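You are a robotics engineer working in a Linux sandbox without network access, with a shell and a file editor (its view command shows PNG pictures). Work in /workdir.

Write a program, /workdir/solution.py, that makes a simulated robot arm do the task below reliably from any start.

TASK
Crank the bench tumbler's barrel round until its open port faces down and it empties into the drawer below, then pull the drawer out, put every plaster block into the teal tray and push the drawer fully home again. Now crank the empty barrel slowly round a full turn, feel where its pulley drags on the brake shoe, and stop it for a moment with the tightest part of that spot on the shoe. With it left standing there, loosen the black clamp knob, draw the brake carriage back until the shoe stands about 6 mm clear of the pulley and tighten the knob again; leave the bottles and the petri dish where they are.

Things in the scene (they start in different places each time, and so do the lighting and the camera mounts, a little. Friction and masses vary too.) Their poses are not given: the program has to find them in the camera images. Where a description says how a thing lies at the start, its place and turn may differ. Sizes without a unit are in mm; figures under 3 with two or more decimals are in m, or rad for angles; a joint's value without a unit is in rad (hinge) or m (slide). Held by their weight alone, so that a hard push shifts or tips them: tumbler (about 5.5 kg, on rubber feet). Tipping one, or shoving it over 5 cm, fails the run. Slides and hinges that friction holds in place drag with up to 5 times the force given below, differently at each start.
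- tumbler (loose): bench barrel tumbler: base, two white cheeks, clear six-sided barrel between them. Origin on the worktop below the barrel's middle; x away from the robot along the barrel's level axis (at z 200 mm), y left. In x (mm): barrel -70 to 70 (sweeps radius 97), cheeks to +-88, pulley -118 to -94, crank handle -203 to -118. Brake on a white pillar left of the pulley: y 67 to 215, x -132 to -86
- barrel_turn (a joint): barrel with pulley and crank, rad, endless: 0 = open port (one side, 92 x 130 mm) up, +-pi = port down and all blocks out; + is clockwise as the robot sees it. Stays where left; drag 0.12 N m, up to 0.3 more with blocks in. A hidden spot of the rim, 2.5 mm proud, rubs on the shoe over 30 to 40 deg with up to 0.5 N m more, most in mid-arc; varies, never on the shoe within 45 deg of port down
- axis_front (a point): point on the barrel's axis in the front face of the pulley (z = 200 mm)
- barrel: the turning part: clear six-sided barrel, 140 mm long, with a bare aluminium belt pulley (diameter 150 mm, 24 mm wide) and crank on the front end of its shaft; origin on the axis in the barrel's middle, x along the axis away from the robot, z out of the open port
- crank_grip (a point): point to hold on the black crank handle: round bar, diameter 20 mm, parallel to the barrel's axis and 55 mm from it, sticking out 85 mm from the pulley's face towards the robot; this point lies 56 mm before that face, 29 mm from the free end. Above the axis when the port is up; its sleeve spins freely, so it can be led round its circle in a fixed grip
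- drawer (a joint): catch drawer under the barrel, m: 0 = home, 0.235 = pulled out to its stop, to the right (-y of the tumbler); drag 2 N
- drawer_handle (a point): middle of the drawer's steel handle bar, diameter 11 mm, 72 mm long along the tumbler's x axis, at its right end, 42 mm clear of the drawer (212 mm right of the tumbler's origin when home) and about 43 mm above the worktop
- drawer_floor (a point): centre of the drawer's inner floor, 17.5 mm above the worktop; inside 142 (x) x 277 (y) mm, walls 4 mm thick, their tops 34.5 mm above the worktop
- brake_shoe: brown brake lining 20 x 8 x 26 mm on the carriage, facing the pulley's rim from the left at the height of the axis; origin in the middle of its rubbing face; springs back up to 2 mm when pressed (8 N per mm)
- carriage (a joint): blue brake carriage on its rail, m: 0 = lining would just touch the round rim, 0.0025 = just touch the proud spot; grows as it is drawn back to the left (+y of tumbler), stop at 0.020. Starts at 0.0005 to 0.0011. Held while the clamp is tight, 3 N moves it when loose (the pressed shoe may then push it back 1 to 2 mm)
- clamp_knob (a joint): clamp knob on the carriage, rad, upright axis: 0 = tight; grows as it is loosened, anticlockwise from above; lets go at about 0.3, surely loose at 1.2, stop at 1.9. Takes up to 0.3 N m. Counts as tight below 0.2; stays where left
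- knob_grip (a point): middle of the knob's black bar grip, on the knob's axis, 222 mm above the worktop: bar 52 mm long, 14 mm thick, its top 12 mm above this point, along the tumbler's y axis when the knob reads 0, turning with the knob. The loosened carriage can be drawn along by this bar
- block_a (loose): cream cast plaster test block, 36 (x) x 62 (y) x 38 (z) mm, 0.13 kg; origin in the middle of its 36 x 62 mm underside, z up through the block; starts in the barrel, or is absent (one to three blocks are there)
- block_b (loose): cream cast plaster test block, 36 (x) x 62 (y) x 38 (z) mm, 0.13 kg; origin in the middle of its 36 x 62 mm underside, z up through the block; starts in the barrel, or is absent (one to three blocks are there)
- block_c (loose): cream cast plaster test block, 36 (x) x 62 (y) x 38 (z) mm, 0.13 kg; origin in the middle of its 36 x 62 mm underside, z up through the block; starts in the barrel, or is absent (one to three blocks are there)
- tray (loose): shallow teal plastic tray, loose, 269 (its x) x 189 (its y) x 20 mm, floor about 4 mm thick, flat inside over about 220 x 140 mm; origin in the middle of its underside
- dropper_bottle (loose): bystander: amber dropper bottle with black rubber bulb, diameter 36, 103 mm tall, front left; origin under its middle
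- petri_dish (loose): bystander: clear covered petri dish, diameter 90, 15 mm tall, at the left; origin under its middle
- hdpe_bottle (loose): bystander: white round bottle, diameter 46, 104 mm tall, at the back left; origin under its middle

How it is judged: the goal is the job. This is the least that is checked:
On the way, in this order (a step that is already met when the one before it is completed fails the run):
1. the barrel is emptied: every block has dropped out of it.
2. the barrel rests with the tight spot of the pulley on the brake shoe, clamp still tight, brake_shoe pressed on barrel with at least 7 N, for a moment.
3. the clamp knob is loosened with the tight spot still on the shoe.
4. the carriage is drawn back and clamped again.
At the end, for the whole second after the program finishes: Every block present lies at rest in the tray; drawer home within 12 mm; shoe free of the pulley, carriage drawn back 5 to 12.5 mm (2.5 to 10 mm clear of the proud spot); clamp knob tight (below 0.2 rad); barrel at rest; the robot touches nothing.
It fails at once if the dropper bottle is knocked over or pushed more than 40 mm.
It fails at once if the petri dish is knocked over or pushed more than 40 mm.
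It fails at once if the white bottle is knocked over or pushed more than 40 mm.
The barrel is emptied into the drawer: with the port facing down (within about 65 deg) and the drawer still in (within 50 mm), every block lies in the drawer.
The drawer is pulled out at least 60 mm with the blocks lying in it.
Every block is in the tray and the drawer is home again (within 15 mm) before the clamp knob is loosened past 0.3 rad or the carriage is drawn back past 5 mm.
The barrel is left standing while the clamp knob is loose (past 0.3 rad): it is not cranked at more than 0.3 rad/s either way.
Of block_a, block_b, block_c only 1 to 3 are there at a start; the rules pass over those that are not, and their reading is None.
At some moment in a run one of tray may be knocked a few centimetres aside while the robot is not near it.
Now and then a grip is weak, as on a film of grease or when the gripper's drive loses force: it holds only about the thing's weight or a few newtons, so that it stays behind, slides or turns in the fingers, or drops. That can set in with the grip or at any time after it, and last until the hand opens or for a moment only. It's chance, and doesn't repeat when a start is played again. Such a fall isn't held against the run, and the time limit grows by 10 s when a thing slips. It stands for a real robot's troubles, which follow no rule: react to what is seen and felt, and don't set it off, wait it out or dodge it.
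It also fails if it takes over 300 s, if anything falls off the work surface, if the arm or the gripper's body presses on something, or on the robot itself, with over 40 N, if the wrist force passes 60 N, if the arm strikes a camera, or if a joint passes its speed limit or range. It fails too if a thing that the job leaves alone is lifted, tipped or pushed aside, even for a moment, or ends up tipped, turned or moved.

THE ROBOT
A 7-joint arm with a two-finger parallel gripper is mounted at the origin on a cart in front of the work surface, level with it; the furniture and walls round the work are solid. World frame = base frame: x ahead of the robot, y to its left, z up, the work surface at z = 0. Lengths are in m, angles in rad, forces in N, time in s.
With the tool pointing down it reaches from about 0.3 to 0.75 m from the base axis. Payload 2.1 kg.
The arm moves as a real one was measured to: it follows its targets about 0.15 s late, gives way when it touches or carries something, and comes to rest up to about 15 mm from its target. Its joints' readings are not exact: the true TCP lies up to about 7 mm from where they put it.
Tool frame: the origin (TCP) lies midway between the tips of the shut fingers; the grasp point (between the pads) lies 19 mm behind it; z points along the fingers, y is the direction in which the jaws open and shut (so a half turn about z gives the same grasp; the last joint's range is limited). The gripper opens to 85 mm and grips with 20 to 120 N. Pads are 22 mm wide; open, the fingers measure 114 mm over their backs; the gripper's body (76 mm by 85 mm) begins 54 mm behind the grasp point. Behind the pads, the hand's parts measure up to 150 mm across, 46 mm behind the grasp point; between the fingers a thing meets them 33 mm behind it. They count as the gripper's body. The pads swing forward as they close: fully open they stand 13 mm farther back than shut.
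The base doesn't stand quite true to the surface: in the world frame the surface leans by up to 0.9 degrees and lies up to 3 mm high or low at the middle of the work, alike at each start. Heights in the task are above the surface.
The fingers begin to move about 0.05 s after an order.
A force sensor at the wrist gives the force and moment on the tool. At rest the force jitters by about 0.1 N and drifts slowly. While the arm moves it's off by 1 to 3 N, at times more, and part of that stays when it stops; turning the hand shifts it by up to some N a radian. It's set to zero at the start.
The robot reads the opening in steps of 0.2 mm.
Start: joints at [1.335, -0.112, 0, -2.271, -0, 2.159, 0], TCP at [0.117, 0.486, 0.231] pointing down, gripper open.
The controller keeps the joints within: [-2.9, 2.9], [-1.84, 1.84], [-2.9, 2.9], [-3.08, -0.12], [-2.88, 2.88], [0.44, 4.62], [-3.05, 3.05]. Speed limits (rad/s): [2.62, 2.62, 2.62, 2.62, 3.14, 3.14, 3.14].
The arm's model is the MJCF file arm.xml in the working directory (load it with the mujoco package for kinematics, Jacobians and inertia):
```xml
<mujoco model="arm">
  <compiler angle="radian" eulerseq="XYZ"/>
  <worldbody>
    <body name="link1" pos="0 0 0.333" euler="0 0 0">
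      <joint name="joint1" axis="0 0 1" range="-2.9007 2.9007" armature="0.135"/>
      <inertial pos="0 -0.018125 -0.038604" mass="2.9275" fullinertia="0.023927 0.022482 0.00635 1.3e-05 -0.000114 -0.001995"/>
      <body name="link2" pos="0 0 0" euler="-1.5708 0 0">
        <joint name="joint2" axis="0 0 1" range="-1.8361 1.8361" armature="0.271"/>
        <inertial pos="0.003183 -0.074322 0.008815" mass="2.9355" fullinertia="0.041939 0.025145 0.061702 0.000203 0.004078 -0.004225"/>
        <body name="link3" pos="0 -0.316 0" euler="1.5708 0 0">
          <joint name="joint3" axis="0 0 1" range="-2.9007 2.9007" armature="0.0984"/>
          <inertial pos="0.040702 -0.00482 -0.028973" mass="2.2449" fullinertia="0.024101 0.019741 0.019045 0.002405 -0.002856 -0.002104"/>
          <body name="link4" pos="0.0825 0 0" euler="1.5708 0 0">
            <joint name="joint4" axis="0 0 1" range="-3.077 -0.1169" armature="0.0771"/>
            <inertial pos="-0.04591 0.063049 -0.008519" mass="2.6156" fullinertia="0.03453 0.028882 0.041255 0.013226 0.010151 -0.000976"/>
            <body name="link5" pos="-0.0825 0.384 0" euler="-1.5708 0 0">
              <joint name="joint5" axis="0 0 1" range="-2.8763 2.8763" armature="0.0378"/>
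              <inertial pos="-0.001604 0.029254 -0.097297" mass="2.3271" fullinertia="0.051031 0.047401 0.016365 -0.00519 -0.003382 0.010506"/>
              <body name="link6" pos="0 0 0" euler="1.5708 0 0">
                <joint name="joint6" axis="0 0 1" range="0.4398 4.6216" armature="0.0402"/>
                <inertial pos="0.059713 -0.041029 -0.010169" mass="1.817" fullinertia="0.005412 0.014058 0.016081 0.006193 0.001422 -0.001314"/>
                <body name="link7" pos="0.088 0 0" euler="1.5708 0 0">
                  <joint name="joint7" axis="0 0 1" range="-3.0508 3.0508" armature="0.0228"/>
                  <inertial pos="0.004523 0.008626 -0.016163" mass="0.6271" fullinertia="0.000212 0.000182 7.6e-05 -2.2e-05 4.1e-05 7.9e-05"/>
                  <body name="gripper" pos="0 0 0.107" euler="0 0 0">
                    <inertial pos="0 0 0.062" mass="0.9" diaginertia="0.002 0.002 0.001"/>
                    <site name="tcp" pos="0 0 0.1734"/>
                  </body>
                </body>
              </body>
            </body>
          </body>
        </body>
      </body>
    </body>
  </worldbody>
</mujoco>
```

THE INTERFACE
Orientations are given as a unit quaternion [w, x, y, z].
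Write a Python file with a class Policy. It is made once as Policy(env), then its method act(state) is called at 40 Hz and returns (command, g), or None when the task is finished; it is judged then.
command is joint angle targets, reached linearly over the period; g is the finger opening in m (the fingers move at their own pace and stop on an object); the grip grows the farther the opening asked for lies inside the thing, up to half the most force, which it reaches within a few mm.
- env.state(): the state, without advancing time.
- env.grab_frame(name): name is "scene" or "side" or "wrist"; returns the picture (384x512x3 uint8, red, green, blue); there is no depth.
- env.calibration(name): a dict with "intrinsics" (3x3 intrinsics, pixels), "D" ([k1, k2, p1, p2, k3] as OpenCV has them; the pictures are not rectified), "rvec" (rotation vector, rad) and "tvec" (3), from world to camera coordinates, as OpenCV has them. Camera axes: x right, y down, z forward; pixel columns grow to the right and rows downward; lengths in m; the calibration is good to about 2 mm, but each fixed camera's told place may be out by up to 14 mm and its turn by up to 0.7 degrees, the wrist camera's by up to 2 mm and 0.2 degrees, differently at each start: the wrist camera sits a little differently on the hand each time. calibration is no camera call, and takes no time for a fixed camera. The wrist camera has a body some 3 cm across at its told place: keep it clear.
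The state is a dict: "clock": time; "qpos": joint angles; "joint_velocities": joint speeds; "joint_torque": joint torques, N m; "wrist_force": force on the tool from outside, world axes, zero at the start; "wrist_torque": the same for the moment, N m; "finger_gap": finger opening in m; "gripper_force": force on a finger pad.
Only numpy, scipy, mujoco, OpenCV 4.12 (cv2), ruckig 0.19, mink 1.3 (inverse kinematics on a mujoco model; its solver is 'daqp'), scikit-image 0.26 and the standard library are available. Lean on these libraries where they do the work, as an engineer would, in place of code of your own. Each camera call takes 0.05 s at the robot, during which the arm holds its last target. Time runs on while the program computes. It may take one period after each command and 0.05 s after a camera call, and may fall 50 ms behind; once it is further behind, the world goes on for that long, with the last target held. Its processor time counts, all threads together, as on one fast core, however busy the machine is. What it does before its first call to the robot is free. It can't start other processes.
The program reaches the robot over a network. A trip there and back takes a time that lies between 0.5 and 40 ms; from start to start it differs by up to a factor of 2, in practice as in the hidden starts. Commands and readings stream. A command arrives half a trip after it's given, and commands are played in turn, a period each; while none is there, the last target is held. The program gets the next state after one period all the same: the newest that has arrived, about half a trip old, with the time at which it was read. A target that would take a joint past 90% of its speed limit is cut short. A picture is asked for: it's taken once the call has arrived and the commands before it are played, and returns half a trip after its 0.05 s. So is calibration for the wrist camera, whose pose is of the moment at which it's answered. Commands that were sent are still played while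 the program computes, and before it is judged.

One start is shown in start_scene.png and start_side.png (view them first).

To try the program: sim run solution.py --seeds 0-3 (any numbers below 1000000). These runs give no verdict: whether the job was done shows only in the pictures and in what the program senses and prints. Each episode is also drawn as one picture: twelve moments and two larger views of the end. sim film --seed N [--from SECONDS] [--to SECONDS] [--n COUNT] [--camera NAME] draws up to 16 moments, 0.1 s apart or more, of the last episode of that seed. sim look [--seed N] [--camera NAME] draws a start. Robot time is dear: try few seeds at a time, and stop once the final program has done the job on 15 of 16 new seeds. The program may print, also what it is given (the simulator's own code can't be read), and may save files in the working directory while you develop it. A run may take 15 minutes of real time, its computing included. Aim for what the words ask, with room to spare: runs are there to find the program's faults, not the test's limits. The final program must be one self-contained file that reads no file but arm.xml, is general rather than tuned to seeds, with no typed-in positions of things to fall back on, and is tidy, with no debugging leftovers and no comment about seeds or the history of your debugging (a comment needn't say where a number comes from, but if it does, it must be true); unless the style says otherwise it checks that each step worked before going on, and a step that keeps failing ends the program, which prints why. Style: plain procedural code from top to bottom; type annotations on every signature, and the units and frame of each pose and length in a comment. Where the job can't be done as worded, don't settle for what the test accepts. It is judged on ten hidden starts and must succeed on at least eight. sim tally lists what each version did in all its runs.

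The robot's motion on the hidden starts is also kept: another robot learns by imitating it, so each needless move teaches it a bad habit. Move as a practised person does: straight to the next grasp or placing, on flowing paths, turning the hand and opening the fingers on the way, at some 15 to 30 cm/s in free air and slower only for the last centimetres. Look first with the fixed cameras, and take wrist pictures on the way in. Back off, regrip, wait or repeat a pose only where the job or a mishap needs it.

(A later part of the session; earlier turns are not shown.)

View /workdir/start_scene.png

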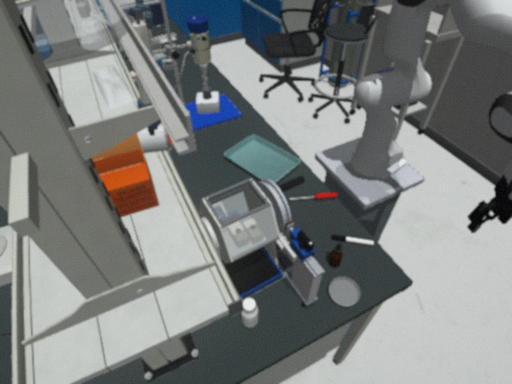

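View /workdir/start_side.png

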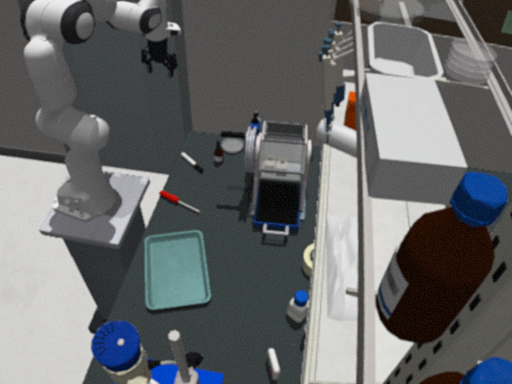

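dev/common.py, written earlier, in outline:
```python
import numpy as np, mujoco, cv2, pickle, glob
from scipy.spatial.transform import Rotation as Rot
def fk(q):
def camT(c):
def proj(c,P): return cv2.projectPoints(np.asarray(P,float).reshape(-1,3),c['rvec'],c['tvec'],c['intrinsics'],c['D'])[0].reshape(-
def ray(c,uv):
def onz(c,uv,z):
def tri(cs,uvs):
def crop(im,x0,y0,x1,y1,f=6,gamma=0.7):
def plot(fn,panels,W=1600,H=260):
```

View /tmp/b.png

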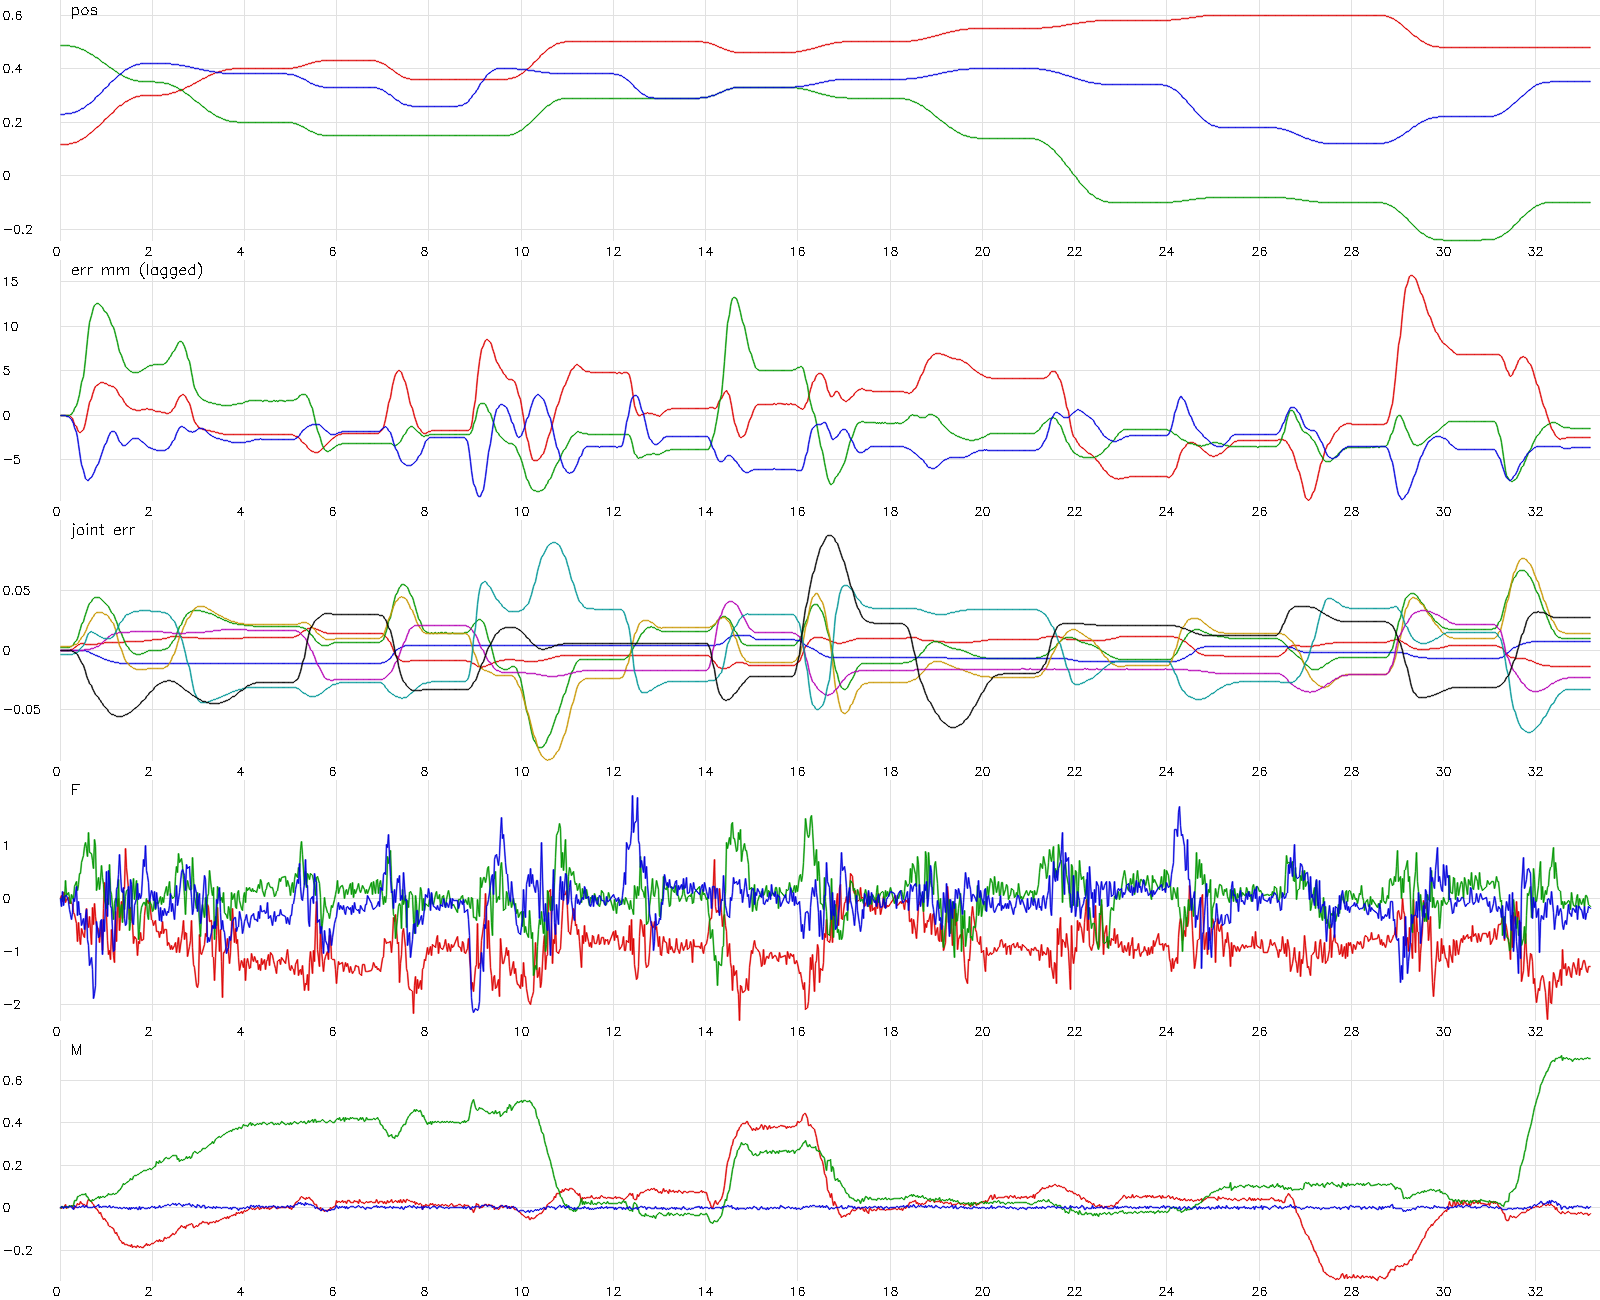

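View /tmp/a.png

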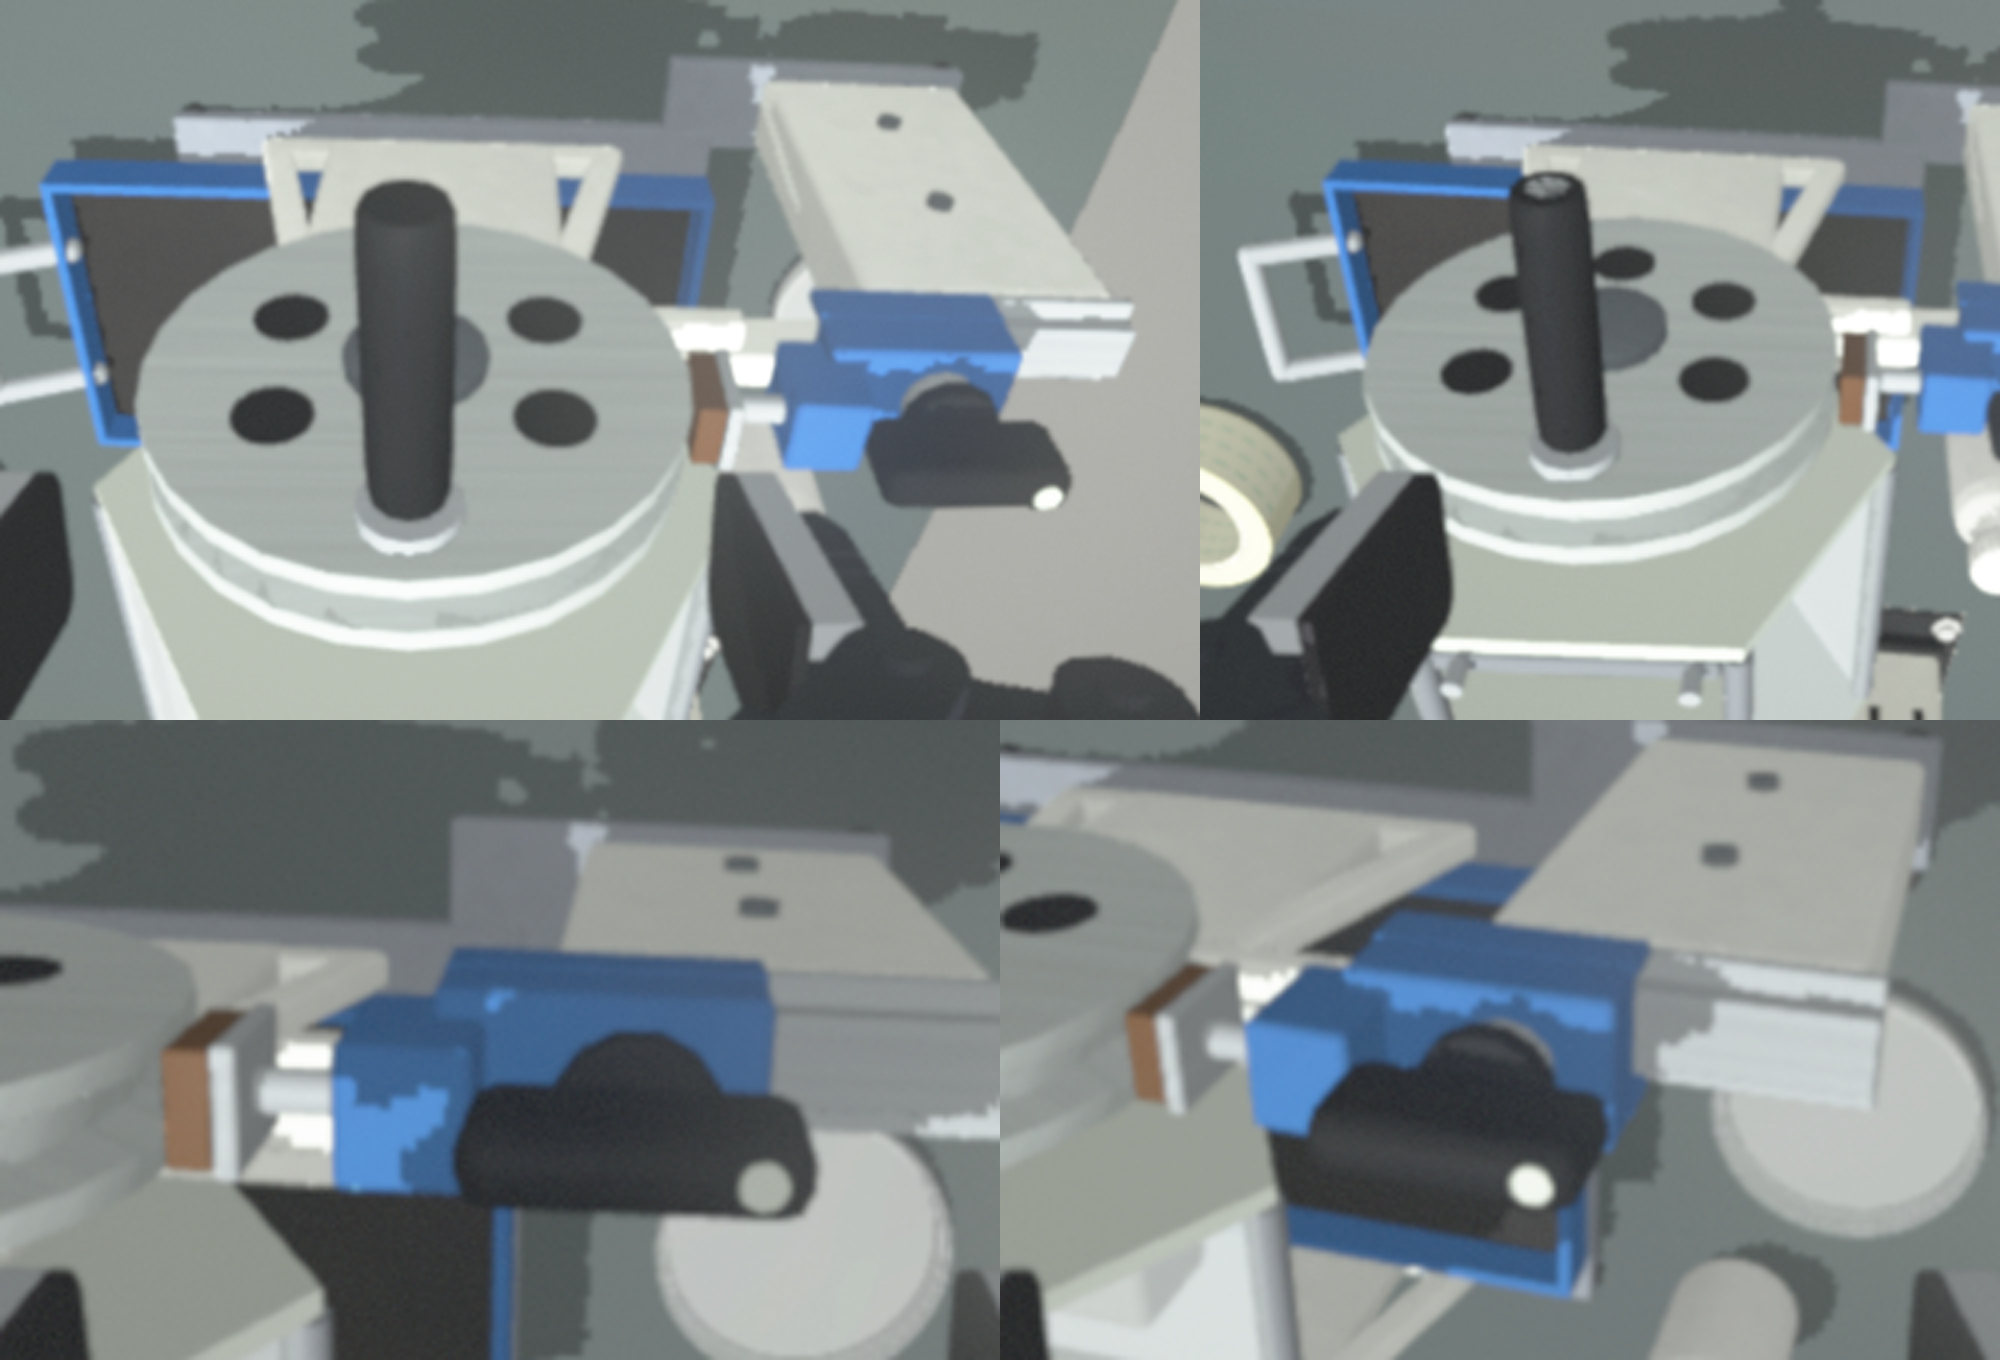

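```bash
cd /workdir/dev; cat > fitarm.py <<'E'
from common import *
import sys
log,pics=pickle.load(open('../data/probe1.pkl','rb'))
t=np.array([s['clock'] for s,_ in log]); q=np.array([s['qpos'] for s,_ in log]); c=np.array([c for _,c in log]); v=np.array([s['joint_velocities'] for s,_ in log]); tq=np.array([s['joint_torque'] for s,_ in log])
from scipy.signal import savgol_filter
a=savgol_filter(v,9,2,deriv=1,delta=.025,axis=0)
Js=[];Ms=[];G=[]
for qi,vi,ai in zip(q,v,a):
    d.qpos[:]=qi; d.qvel[:]=0; mujoco.mj_forward(m,d); g=d.qfrc_bias.copy(); d.qvel[:]=vi; d.qacc[:]=ai; r=np.zeros(7); mujoco.mj_forward(m,d); d.qacc[:]=ai; mujoco.mj_rne(m,d,1,r)
    jp=np.zeros((3,7));jr=np.zeros((3,7)); mujoco.mj_jacBody(m,d,jp,jr,m.body('gripper').id); Js.append(np.r_[jp,jr]); Ms.append(r-g+m.dof_armature*ai); G.append(g)
J=np.array(Js);M=np.array(Ms);G=np.array(G)
for L in [1,2,3,4]:
    e=np.r_[np.repeat(c[:1],L,0),c[:-L]]-q
    K=np.diag([40,30,50,25,35,25,10.])+np.einsum('nai,a,naj->nij',J,[750,750,750,15,15,15.],J)
    Dm=np.diag([4,6,5,5,3,2,1.])+np.einsum('nai,a,naj->nij',J,[37,37,37,2,2,2.],J)
    tau=np.einsum('nij,nj->ni',K,e)-np.einsum('nij,nj->ni',Dm,v)-M
    print('L',L)
    for j in range(7):
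        k=np.abs(v[:,j])>.02; A=np.c_[np.sign(v[k,j]),v[k,j],np.ones(k.sum())]; x=np.linalg.lstsq(A,tau[k,j],rcond=None)[0]; print(j,k.sum(),x,np.std(A@x-tau[k,j]).round(3))
    if L==2: plot('/tmp/b.png',[(str(j),t,np.c_[tau[:,j],v[:,j],(tq-G-M)[:,j]]) for j in range(7)],H=200)
E
python fitarm.py; python -c "
from common import *
log,pics=pickle.load(open('../data/probe1.pkl','rb'))
C=[p[1] for p in pics]
f=lambda x,y,x0,y0,s:((x+.5)/s-.5+x0,(y+.5)/s-.5+y0)
a=lambda x,y:f(x,y,100,100,3); b=lambda x,y:f(x-1200,y,40,100,3); c=lambda x,y:f(x,y-720,100,120,4); e=lambda x,y:f(x-1000,y-720,110,120,4)
print('holes')
for i,j,k in [((272,415),(1476,371),None),((291,317),(1503,294),(179,325)),((544,319),(1723,301),(267,327)),((555,417),(1714,380),None)]:
    print(tri([C[1],C[0]]+([C[2]] if k else []),[a(*i),b(*j)]+([k] if k else [])))
print(tri([C[0],C[2]],[b(1624,263),(224,306)]))
print('dot',tri([C[1],C[4],C[5],C[6],C[3]],[a(1048,497),c(764,1187),e(1531,1185),(253,220),(277,184)]))
print('pillar',tri([C[1],C[4],C[5]],[a(889,122),c(741,863),e(1763,781)]),tri([C[1],C[4],C[5]],[a(939,201),c(758,907),e(1720,855)]))
print('carriage top front left',tri([C[1],C[4],C[5]],[a(1021,354),c(776,1008),e(1618,1003)]))
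print('carriage bottom front left',tri([C[1],C[4],C[5]],[a(993,298),c(764,962),e(1650,943)]))
print('carriage bottom front right',tri([C[1],C[4],C[5]],[a(812,290),c(454,949),e(1398,912)]))
print('post top back right',tri([C[1],C[4],C[5]],[a(784,466),c(334,1187),e(1254,1125)]))
print('post top front right',tri([C[4],C[5]],[c(334,1046),e(1247,1022)]))
print('shoe top front right',tri([C[1],C[4],C[5]],[a(694,410),c(164,1050),e(1126,1013)]))
print('shoe top back right',tri([C[1],C[4],C[5]],[a(692,460),c(165,1167),e(1139,1098)]))
print('drawer front right top',tri([C[1],C[0],C[9],C[10]],[a(42,185),b(1325,181),(329,140),(339,141)]))
print('drawer back right top',tri([C[1],C[8],C[9],C[10]],[a(97,443),(307,262),(315,297),(314,318)]))
print('drawer front left top',tri([C[1],C[0]],[a(712,203),b(1923,210)]))
print('handle',tri([C[0],C[9],C[10]],[b(1247,256),(277,182),(277,203)]),tri([C[0],C[9],C[10]],[b(1283,372),(274,264),(274,297)]))
"
```

View /tmp/b.png

```text
L 1
0 601 [ 1.1392 16.7556 -0.1817] 1.446
1 583 [ 2.5543  5.8614 -1.2112] 2.199
2 71 [  4.7239 -38.2041  -0.0968] 2.03
3 589 [1.5204 4.1417 1.1068] 2.263
4 414 [ 0.9992  2.3632 -0.0107] 0.421
5 591 [0.877  0.2627 0.2124] 0.386
6 484 [0.4865 1.5954 0.2043] 0.407
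L 2
0 601 [ 1.0326 11.748  -0.0896] 0.945
1 583 [ 2.0504  4.349  -1.2546] 1.522
2 71 [  3.4798 -26.8367  -0.0775] 1.368
3 589 [1.3464 2.9441 1.0289] 1.543
4 414 [0.925  1.6945 0.011 ] 0.28
5 591 [0.8978 0.1384 0.1758] 0.269
6 484 [0.4851 1.0931 0.1587] 0.276
L 3
0 601 [ 0.9441  6.5612 -0.0051] 0.496
1 583 [ 1.5481  2.7531 -1.3021] 0.881
2 71 [  2.2594 -15.6145  -0.0668] 0.697
3 589 [1.1709 1.6984 0.956 ] 0.828
4 414 [0.8542 0.9839 0.0345] 0.149
5 591 [0.9176 0.0118 0.1394] 0.154
6 484 [0.4862 0.5756 0.1115] 0.155
L 4
0 601 [0.8699 1.2308 0.0733] 0.149
1 583 [ 1.0484  1.0786 -1.3539] 0.376
2 71 [ 1.0662 -4.5091 -0.0635] 0.126
3 589 [0.9927 0.4148 0.8879] 0.147
4 414 [0.7863 0.2363 0.06  ] 0.044
5 591 [ 0.9364 -0.1172  0.1034] 0.06
6 484 [0.4892 0.0449 0.063 ] 0.049
holes
[0.501  0.1123 0.2386]
[0.5083 0.1091 0.1888]
[0.5042 0.1817 0.1863]
[0.5002 0.1824 0.2328]
[0.5072 0.1447 0.1659]
dot [0.5076 0.3138 0.2415]
pillar [0.4927 0.3205 0.0586] [0.4923 0.3204 0.1176]
carriage top front left [0.4925 0.3173 0.2   ]
carriage bottom front left [0.4907 0.3172 0.1756]
carriage bottom front right [0.4944 0.2618 0.1742]
post top back right [0.5228 0.2506 0.2204]
post top front right [0.4987 0.2509 0.2227]
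shoe top front right [0.5048 0.2222 0.2186]
shoe top back right [0.5226 0.2243 0.2205]
drawer front right top [ 0.5655 -0.0209  0.0377]
drawer back right top [ 0.7101 -0.0122  0.0395]
drawer front left top [0.5406 0.2619 0.05  ]
handle [ 0.6019 -0.0605  0.0519] [ 0.672  -0.0537  0.0535]
```

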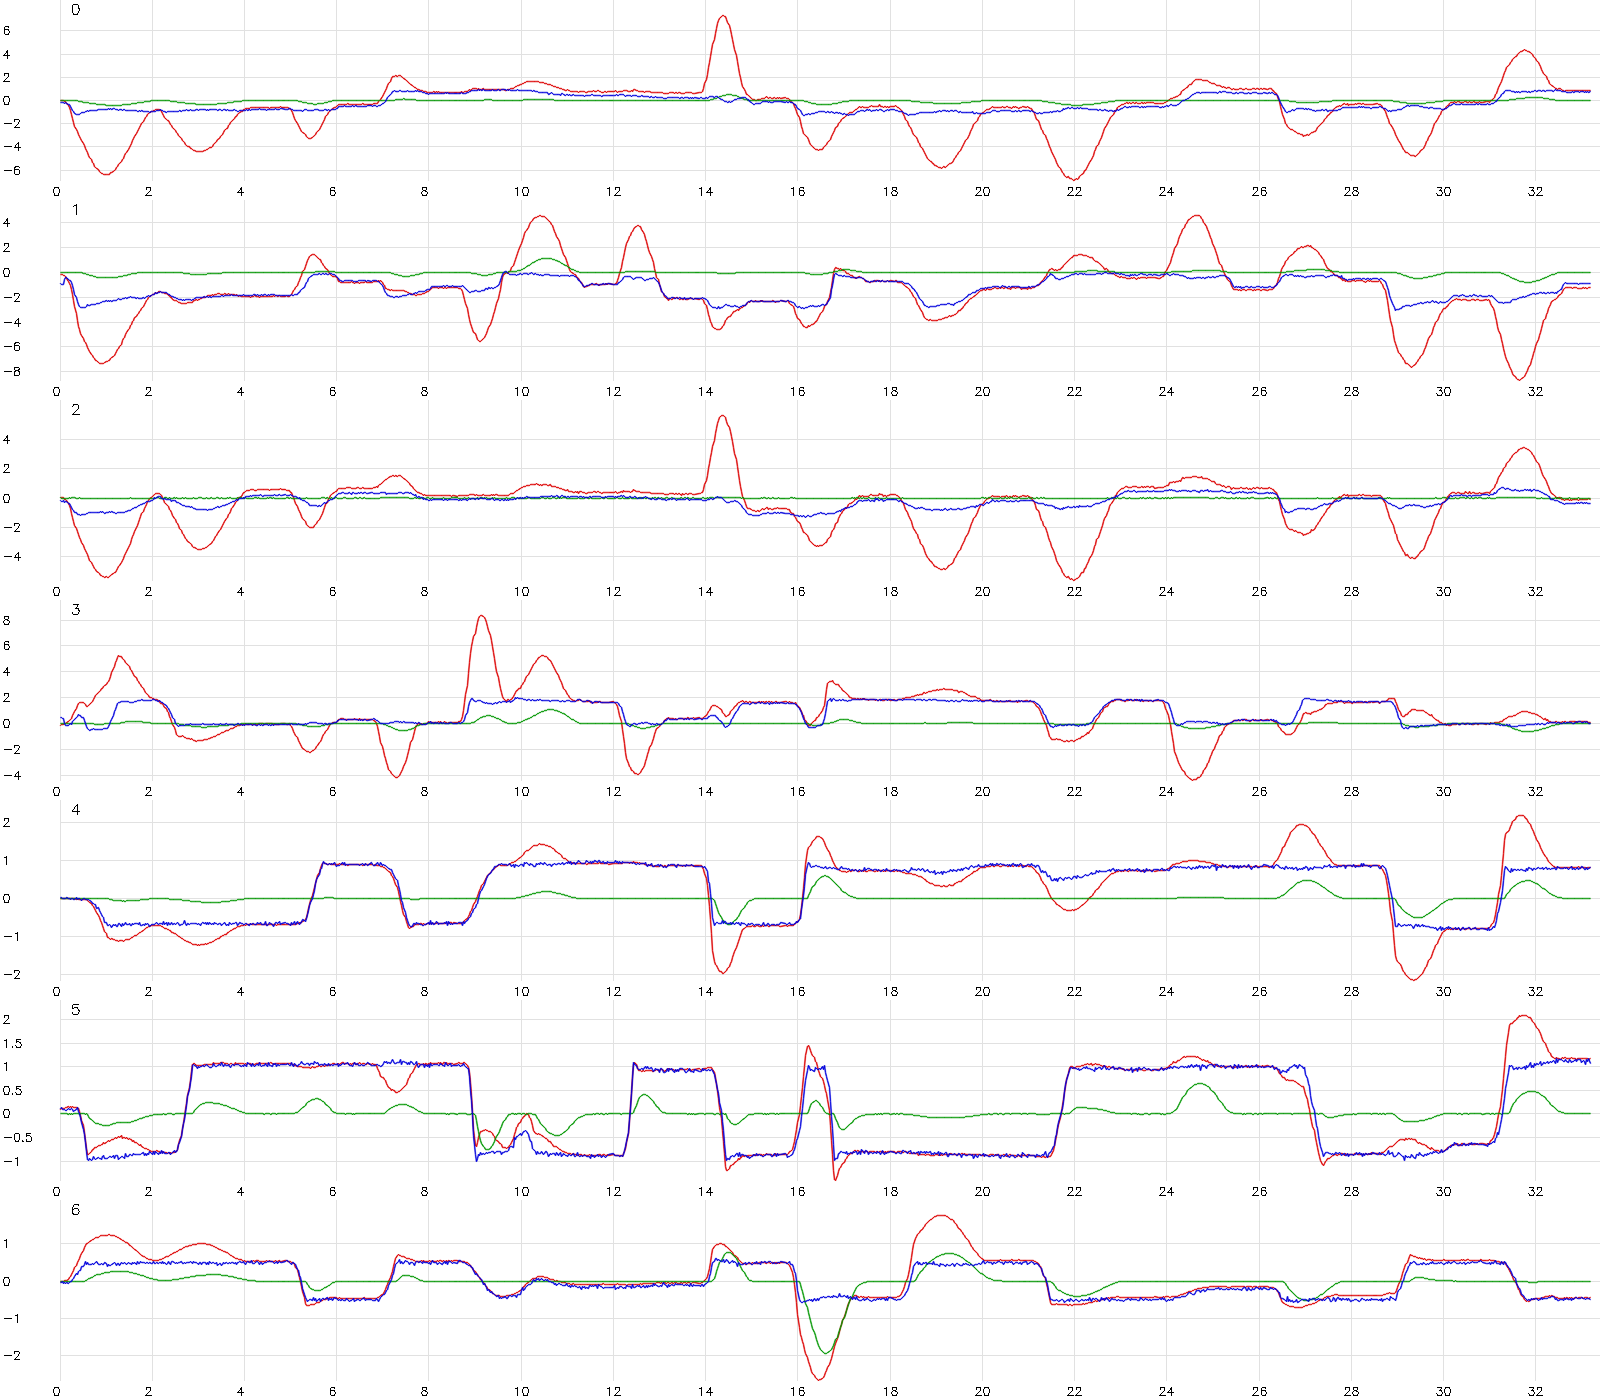

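```bash
cd /workdir/dev; python -c "
from common import *
import os
fs=sorted(glob.glob('../data/start*'),key=os.path.getmtime)
D=pickle.load(open('../data/start_02d4352a.pkl','rb')); c=D['side'][1]; s=D['scene'][1]
print('white thing tip',tri([c,s],[(328,130),(176,130)]))
log,pics=pickle.load(open('../data/probe1.pkl','rb'))
def px(im,x,y): return im[y-1:y+2,x-1:x+2].reshape(-1,3).mean(0).round()
im=pics[9][0]; print('tray',px(im,60,60),'table',px(im,150,200),'shadow',px(im,330,60),'blue',px(im,331,200),px(im,420,136),'floor',px(im,380,200),px(im,470,200),'tape',px(im,135,340),'handle',px(im,276,220))
im=pics[7][0]; print('block',px(im,272,220),px(im,226,220))
im=pics[11][0]; print('tray',px(im,200,200),px(im,300,150))
for f in fs:
    D=pickle.load(open(f,'rb')); im=D['side'][0]; print(px(im,30,300),px(im,255,320), D['wrist'][0][100:150,300:400].reshape(-1,3).mean(0).round(),D['wrist'][0][100:150,300:400].reshape(-1,3).std(0).round(1), im[310:330,260:270].reshape(-1,3).std(0).round(1))
"
cat > vis.py <<'E'
import numpy as np, cv2
from typing import NamedTuple, Callable
from scipy.spatial.transform import Rotation
class View(NamedTuple):
    maps: np.ndarray
    P: np.ndarray
    eye: np.ndarray
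    rgb: np.ndarray
DARK,BLUE,TEAL,CREAM,LIGHT=range(5)
def make_view(im,c):
    K=c['intrinsics']; rgb=cv2.undistort(im,K,c['D']); R=cv2.Rodrigues(c['rvec'])[0]
    r,g,b=cv2.split(cv2.GaussianBlur(rgb.astype(np.float32),(0,0),.8))
    grey=(r+g+b)/3
    light=np.sqrt(grey/128)
    blue=np.clip(((b-r)/(b+r+30)-.08)*4,0,1)
    teal=np.clip(((g-r)/(g+r+30)-.04)*14,0,1)
    return View(np.stack([-light,blue,teal,light,light]),K@np.c_[R,c['tvec']],-R.T@c['tvec'],rgb)
def project(v,X):
    h=X@v.P[:,:3].T+v.P[:,3]; return h[...,:2]/h[...,2:]
def box(x,y,z): return np.array([[a,b,c] for a in x for b in y for c in z],float)
def disc(c,r,axis,n=16):
    a=np.arange(n)*2*np.pi/n; return np.array(c)+r*1.012*np.roll(np.c_[0*a,np.cos(a),np.sin(a)],axis,1)
def placed(p,X): return X@Rotation.from_euler('xyz',p[3:6]).as_matrix().T+p[:3]
def outline(v,model,p,spacing=4.):
    parts=model(p); X=np.vstack([x for x,_ in parts]); uv=project(v,X)
    J=np.stack([(project(v,np.vstack([x for x,_ in model(p+d)]))-uv)/1e-4 for d in np.eye(len(p))*1e-4],-1)
    A=[];B=[];C=[];k=0
    for x,ch in parts:
        h=k+cv2.convexHull(uv[k:k+len(x)].astype(np.float32),returnPoints=False)[:,0]; k+=len(x)
        A.append(h);B.append(np.roll(h,-1));C.append(np.full(len(h),ch))
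    A,B,C=map(np.concatenate,(A,B,C))
    L=np.linalg.norm(uv[B]-uv[A],axis=1); n=np.clip(np.round(L/spacing).astype(int),1,25); i=np.repeat(np.arange(len(A)),n)
    t=((np.arange(len(i))-np.repeat(np.cumsum(n)-n,n)+.5)/n[i])[:,None]
    u=uv[A[i]]*(1-t)+uv[B[i]]*t; nn=((uv[B]-uv[A])/L[:,None])[i]@[[0,1],[-1,0]]
    Js=J[A[i]]*(1-t[...,None])+J[B[i]]*t[...,None]
    return u,nn,C[i],Js
def sample(v,ch,u):
    H,W=v.maps.shape[1:]; u=u.astype(np.float32)
    return cv2.remap(v.maps.reshape(-1,W),np.clip(u[...,0],0,W-1),np.clip(u[...,1],0,H-1)+(ch*H)[:,None].astype(np.float32),cv2.INTER_LINEAR)
def edges(v,u,n,ch,reach):
    s=np.arange(-reach-2,reach+3); pr=sample(v,ch,u[:,None]+s[:,None]*n[:,None]); g=pr[:,2:]-pr[:,:-2]
    k=1+np.argmax((np.minimum(g,1)*(1-.5*(s[1:-1]/(reach+1))**2))[:,1:-1],1); r=np.arange(len(u)); a,b,c=g[r,k-1],g[r,k],g[r,k+1]
    ok=(b>.05)&(b>=a)&(b>=c)&np.all((u>8)&(u<[504,376]),1)
    return s[1:-1][k]+.5*(a-c)/np.minimum(a-2*b+c,-1e-6),ok
def refine(v,model,p0,sig,reaches=(10,7,5,3,3),prior=None):
    p=p0.copy(); prior=p0 if prior is None else prior
    for reach in reaches:
        u,n,ch,J=outline(v,model,p); e,ok=edges(v,u,n,ch,reach); A=np.einsum('ni,nij->nj',n,J)[ok]*sig; e=e[ok]; d=np.zeros(len(p)); z=(p-prior)/np.maximum(sig,1e-9)
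        for sc in (reach/2,reach/3,reach/4):
            w=.1/(1+((e-A@d)/sc)**2)**2; d=np.linalg.solve(A.T@(A*w[:,None])+np.eye(len(p)),A.T@(w*e)-z)
        p=p+d*sig
    return p,np.sum(np.abs(e-A@d)<1.2)/len(u)
def draw(v,model,p,f=2):
    im=cv2.resize((255*(v.rgb[:,:,::-1]/255.)**.8).astype(np.uint8),None,fx=f,fy=f,interpolation=cv2.INTER_CUBIC)
    u,n,ch,J=outline(v,model,p); e,ok=edges(v,u,n,ch,3)
    for a,b,c in zip(u,ok,e): cv2.circle(im,tuple(int(x) for x in np.round((a+.5)*f-.5)),1,(0,255,0) if b and abs(c)<1.2 else (0,0,255),-1)
    return im
E
cat > calib.py <<'E'
from common import *
from vis import *
log,pics=pickle.load(open('../data/probe1.pkl','rb'))
V=[make_view(p[0],p[1]) for p in pics]
names='hr hs hx dy0 dy1 dz0 cx cy0 cy1 cz0 cz1 px py0 py1 pz1 dotx doty dotz kx ky pdx pdy pdz0 pdz1 kang'.split()
d0=np.array([.042,.0095,-.118,-.170,.115,.013,.015,.116,.171,.169,.194,.012,.105,.125,.215,0,.019,.234,-.106,.148,-.117,.175,.052,.112,0])
def model(p):
    D=dict(zip(names,p[7:])); g=type('o',(),D)
    parts=[]
    for k in range(1,6):
        a=p[6]+k*np.pi/3; parts.append((disc([g.hx,-g.hr*np.sin(a),.2+g.hr*np.cos(a)],g.hs,0),DARK))
    y,z=-.055*np.sin(p[6]),.2+.055*np.cos(p[6])
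    parts.append((np.r_[disc([-.203,y,z],.01,0),disc([-.124,y,z],.01,0)],DARK))
    parts.append((box([-.075,.075],[g.dy0,g.dy1],[g.dz0,.0345]),BLUE))
    parts.append((box([g.kx-g.cx,g.kx+g.cx],[g.cy0,g.cy1],[g.cz0,g.cz1]),BLUE))
    parts.append((box([g.kx-g.px,g.kx+g.px],[g.py0,g.py1],[g.cz1-.005,g.pz1]),BLUE))
    parts.append((disc([g.kx+g.dotx,g.ky+g.doty,g.dotz],.0035,2,8),LIGHT))
    parts.append((box([g.kx-.007,g.kx+.007],[g.ky-.026,g.ky+.026],[.215,.232]),DARK))
    for z in (g.pdz0,g.pdz1): parts.append((disc([g.pdx,g.pdy,z],.0045,0,8),DARK))
    parts.append((np.r_[disc([-.036,-.212,.043],.0055,0),disc([.036,-.212,.043],.0055,0)],LIGHT))
    parts.append((disc([-.118,0,.2],.075,0,32),LIGHT))
    parts.append((box([g.kx-.01,g.kx+.01],[.0758,.0838],[.187,.213]),DARK))
    R=Rotation.from_euler('xyz',p[3:6]).as_matrix()
    return [(x@R.T+p[:3],c) for x,c in parts]
p0=np.r_[.621,.154,.006,0,0,.068,0,d0]
sig=np.r_[.01,.01,.008,.01,.01,.03,.1,np.zeros(len(d0))]
idx=[0,1,2,3,4,5,7,8,9,10]
ps=[refine(V[i],model,p0,sig)[0] for i in idx]
# bundle adjustment: a pose per view, dimensions shared
nd=len(d0); dims=d0.copy(); sd=np.full(nd,.004); sd[2]=1e-6
for reach in (6,5,4,3,3,2,2,2):
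    N=7*len(idx)+nd; H=np.zeros((N,N)); b=np.zeros(N)
    for j,i in enumerate(idx):
        ps[j][7:]=dims; u,n,ch,J=outline(V[i],model,ps[j]); e,ok=edges(V[i],u,n,ch,reach); A=np.einsum('ni,nij->nj',n,J)[ok]; e=e[ok]; w=1/(1+(e/(reach/2.5))**2)**2
        ix=np.r_[7*j:7*j+7,N-nd:N]; H[np.ix_(ix,ix)]+=A.T@(A*w[:,None]); b[ix]+=A.T@(w*e)
        mean=np.mean([p[:7] for p in ps],0); s=np.array([.003,.003,.003,.004,.004,.004,.003]); k=np.arange(7*j,7*j+7); H[k,k]+=1/s**2; b[k]+=(mean-ps[j][:7])/s**2
    k=np.arange(N-nd,N); H[k,k]+=1/sd**2; b[k]+=(d0-dims)/sd**2
    x=np.linalg.solve(H,b); dims=dims+x[-nd:]
    for j in range(len(idx)): ps[j][:7]+=x[7*j:7*j+7]; ps[j][7:]=dims
for p in ps: print(p[:7])
print({n:round(float(x)*1e3,1) for n,x in zip(names,dims)})
ims=[draw(V[idx[j]],model,ps[j]) for j in (1,4,5,9)]
cv2.imwrite('/tmp/a.png',np.vstack([np.hstack(ims[:2]),np.hstack(ims[2:])]))
E
python calib.py
```

View /tmp/a.png

```text
white thing tip [0.7397 0.0063 0.3995]
tray [190. 236. 231.] table [120. 137. 133.] shadow [75. 84. 83.] blue [ 87. 160. 244.] [ 64. 101. 158.] floor [71. 73. 72.] [45. 46. 45.] tape [255. 255. 252.] handle [246. 250. 251.]
block [246. 246. 238.] [160. 162. 150.]
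tray [152. 199. 192.] [ 92. 121. 116.]
[203. 195. 187.] [51. 56. 55.] [176. 178. 171.] [1.2 1.3 1.2] [3.2 3.  3.5]
[190. 187. 187.] [50. 60. 61.] [150. 159. 158.] [1.2 1.2 1.2] [3.1 3.2 3.3]
[187. 184. 182.] [52. 57. 57.] [176. 184. 180.] [1.3 1.3 1.4] [3.2 3.1 3.3]
[221. 221. 219.] [61. 69. 69.] [171. 178. 176.] [1.1 1.2 1.2] [3.4 3.2 3.1]
[216. 209. 207.] [66. 72. 69.] [191. 200. 198.] [1.3 1.4 1.4] [2.8 2.8 3. ]
[182. 176. 171.] [52. 61. 60.] [174. 180. 177.] [1.2 1.3 1.3] [3.  3.  3.1]
[186. 178. 178.] [49. 56. 58.] [160. 164. 158.] [1.2 1.2 1.2] [3.2 2.9 3.1]
[227. 227. 223.] [66. 74. 76.] [169. 171. 166.] [1.2 1.3 1.3] [3.  3.3 3.1]
[ 0.6273  0.1513  0.0053 -0.0049 -0.001   0.0651 -0.0177]
[ 0.6264  0.1536  0.0051 -0.0059  0.0014  0.0681 -0.0183]
[ 0.6263  0.1543  0.005  -0.0024  0.0053  0.0687 -0.0196]
[ 0.6259  0.1478  0.004  -0.0097 -0.0081  0.0603 -0.0184]
[ 0.6247  0.1499  0.0039 -0.0116 -0.0047  0.0653 -0.0184]
[ 0.6274  0.1525  0.0079 -0.0063 -0.0073  0.0693 -0.0181]
[ 0.6275  0.1474  0.0028 -0.0181 -0.0028  0.0594 -0.0198]
[ 0.6291  0.1488  0.001  -0.0079  0.0014  0.0638 -0.0186]
[ 0.6272  0.1564  0.0017 -0.0087 -0.0012  0.0676 -0.0186]
[ 0.6255  0.1576 -0.0028 -0.009  -0.0004  0.0659 -0.0186]
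{'hr': 42.4, 'hs': 10.7, 'hx': -118.0, 'dy0': -170.3, 'dy1': 117.4, 'dz0': 13.4, 'cx': 16.5, 'cy0': 117.3, 'cy1': 172.8, 'cz0': 168.5, 'cz1': 192.9, 'px': 12.4, 'py0': 104.0, 'py1': 124.7, 'pz1': 214.3, 'dotx': 0.5, 'doty': 19.0, 'dotz': 234.2, 'kx': -105.7, 'ky': 149.7, 'pdx': -120.1, 'pdy': 176.8, 'pdz0': 50.4, 'pdz1': 110.3, 'kang': 0.0}
```

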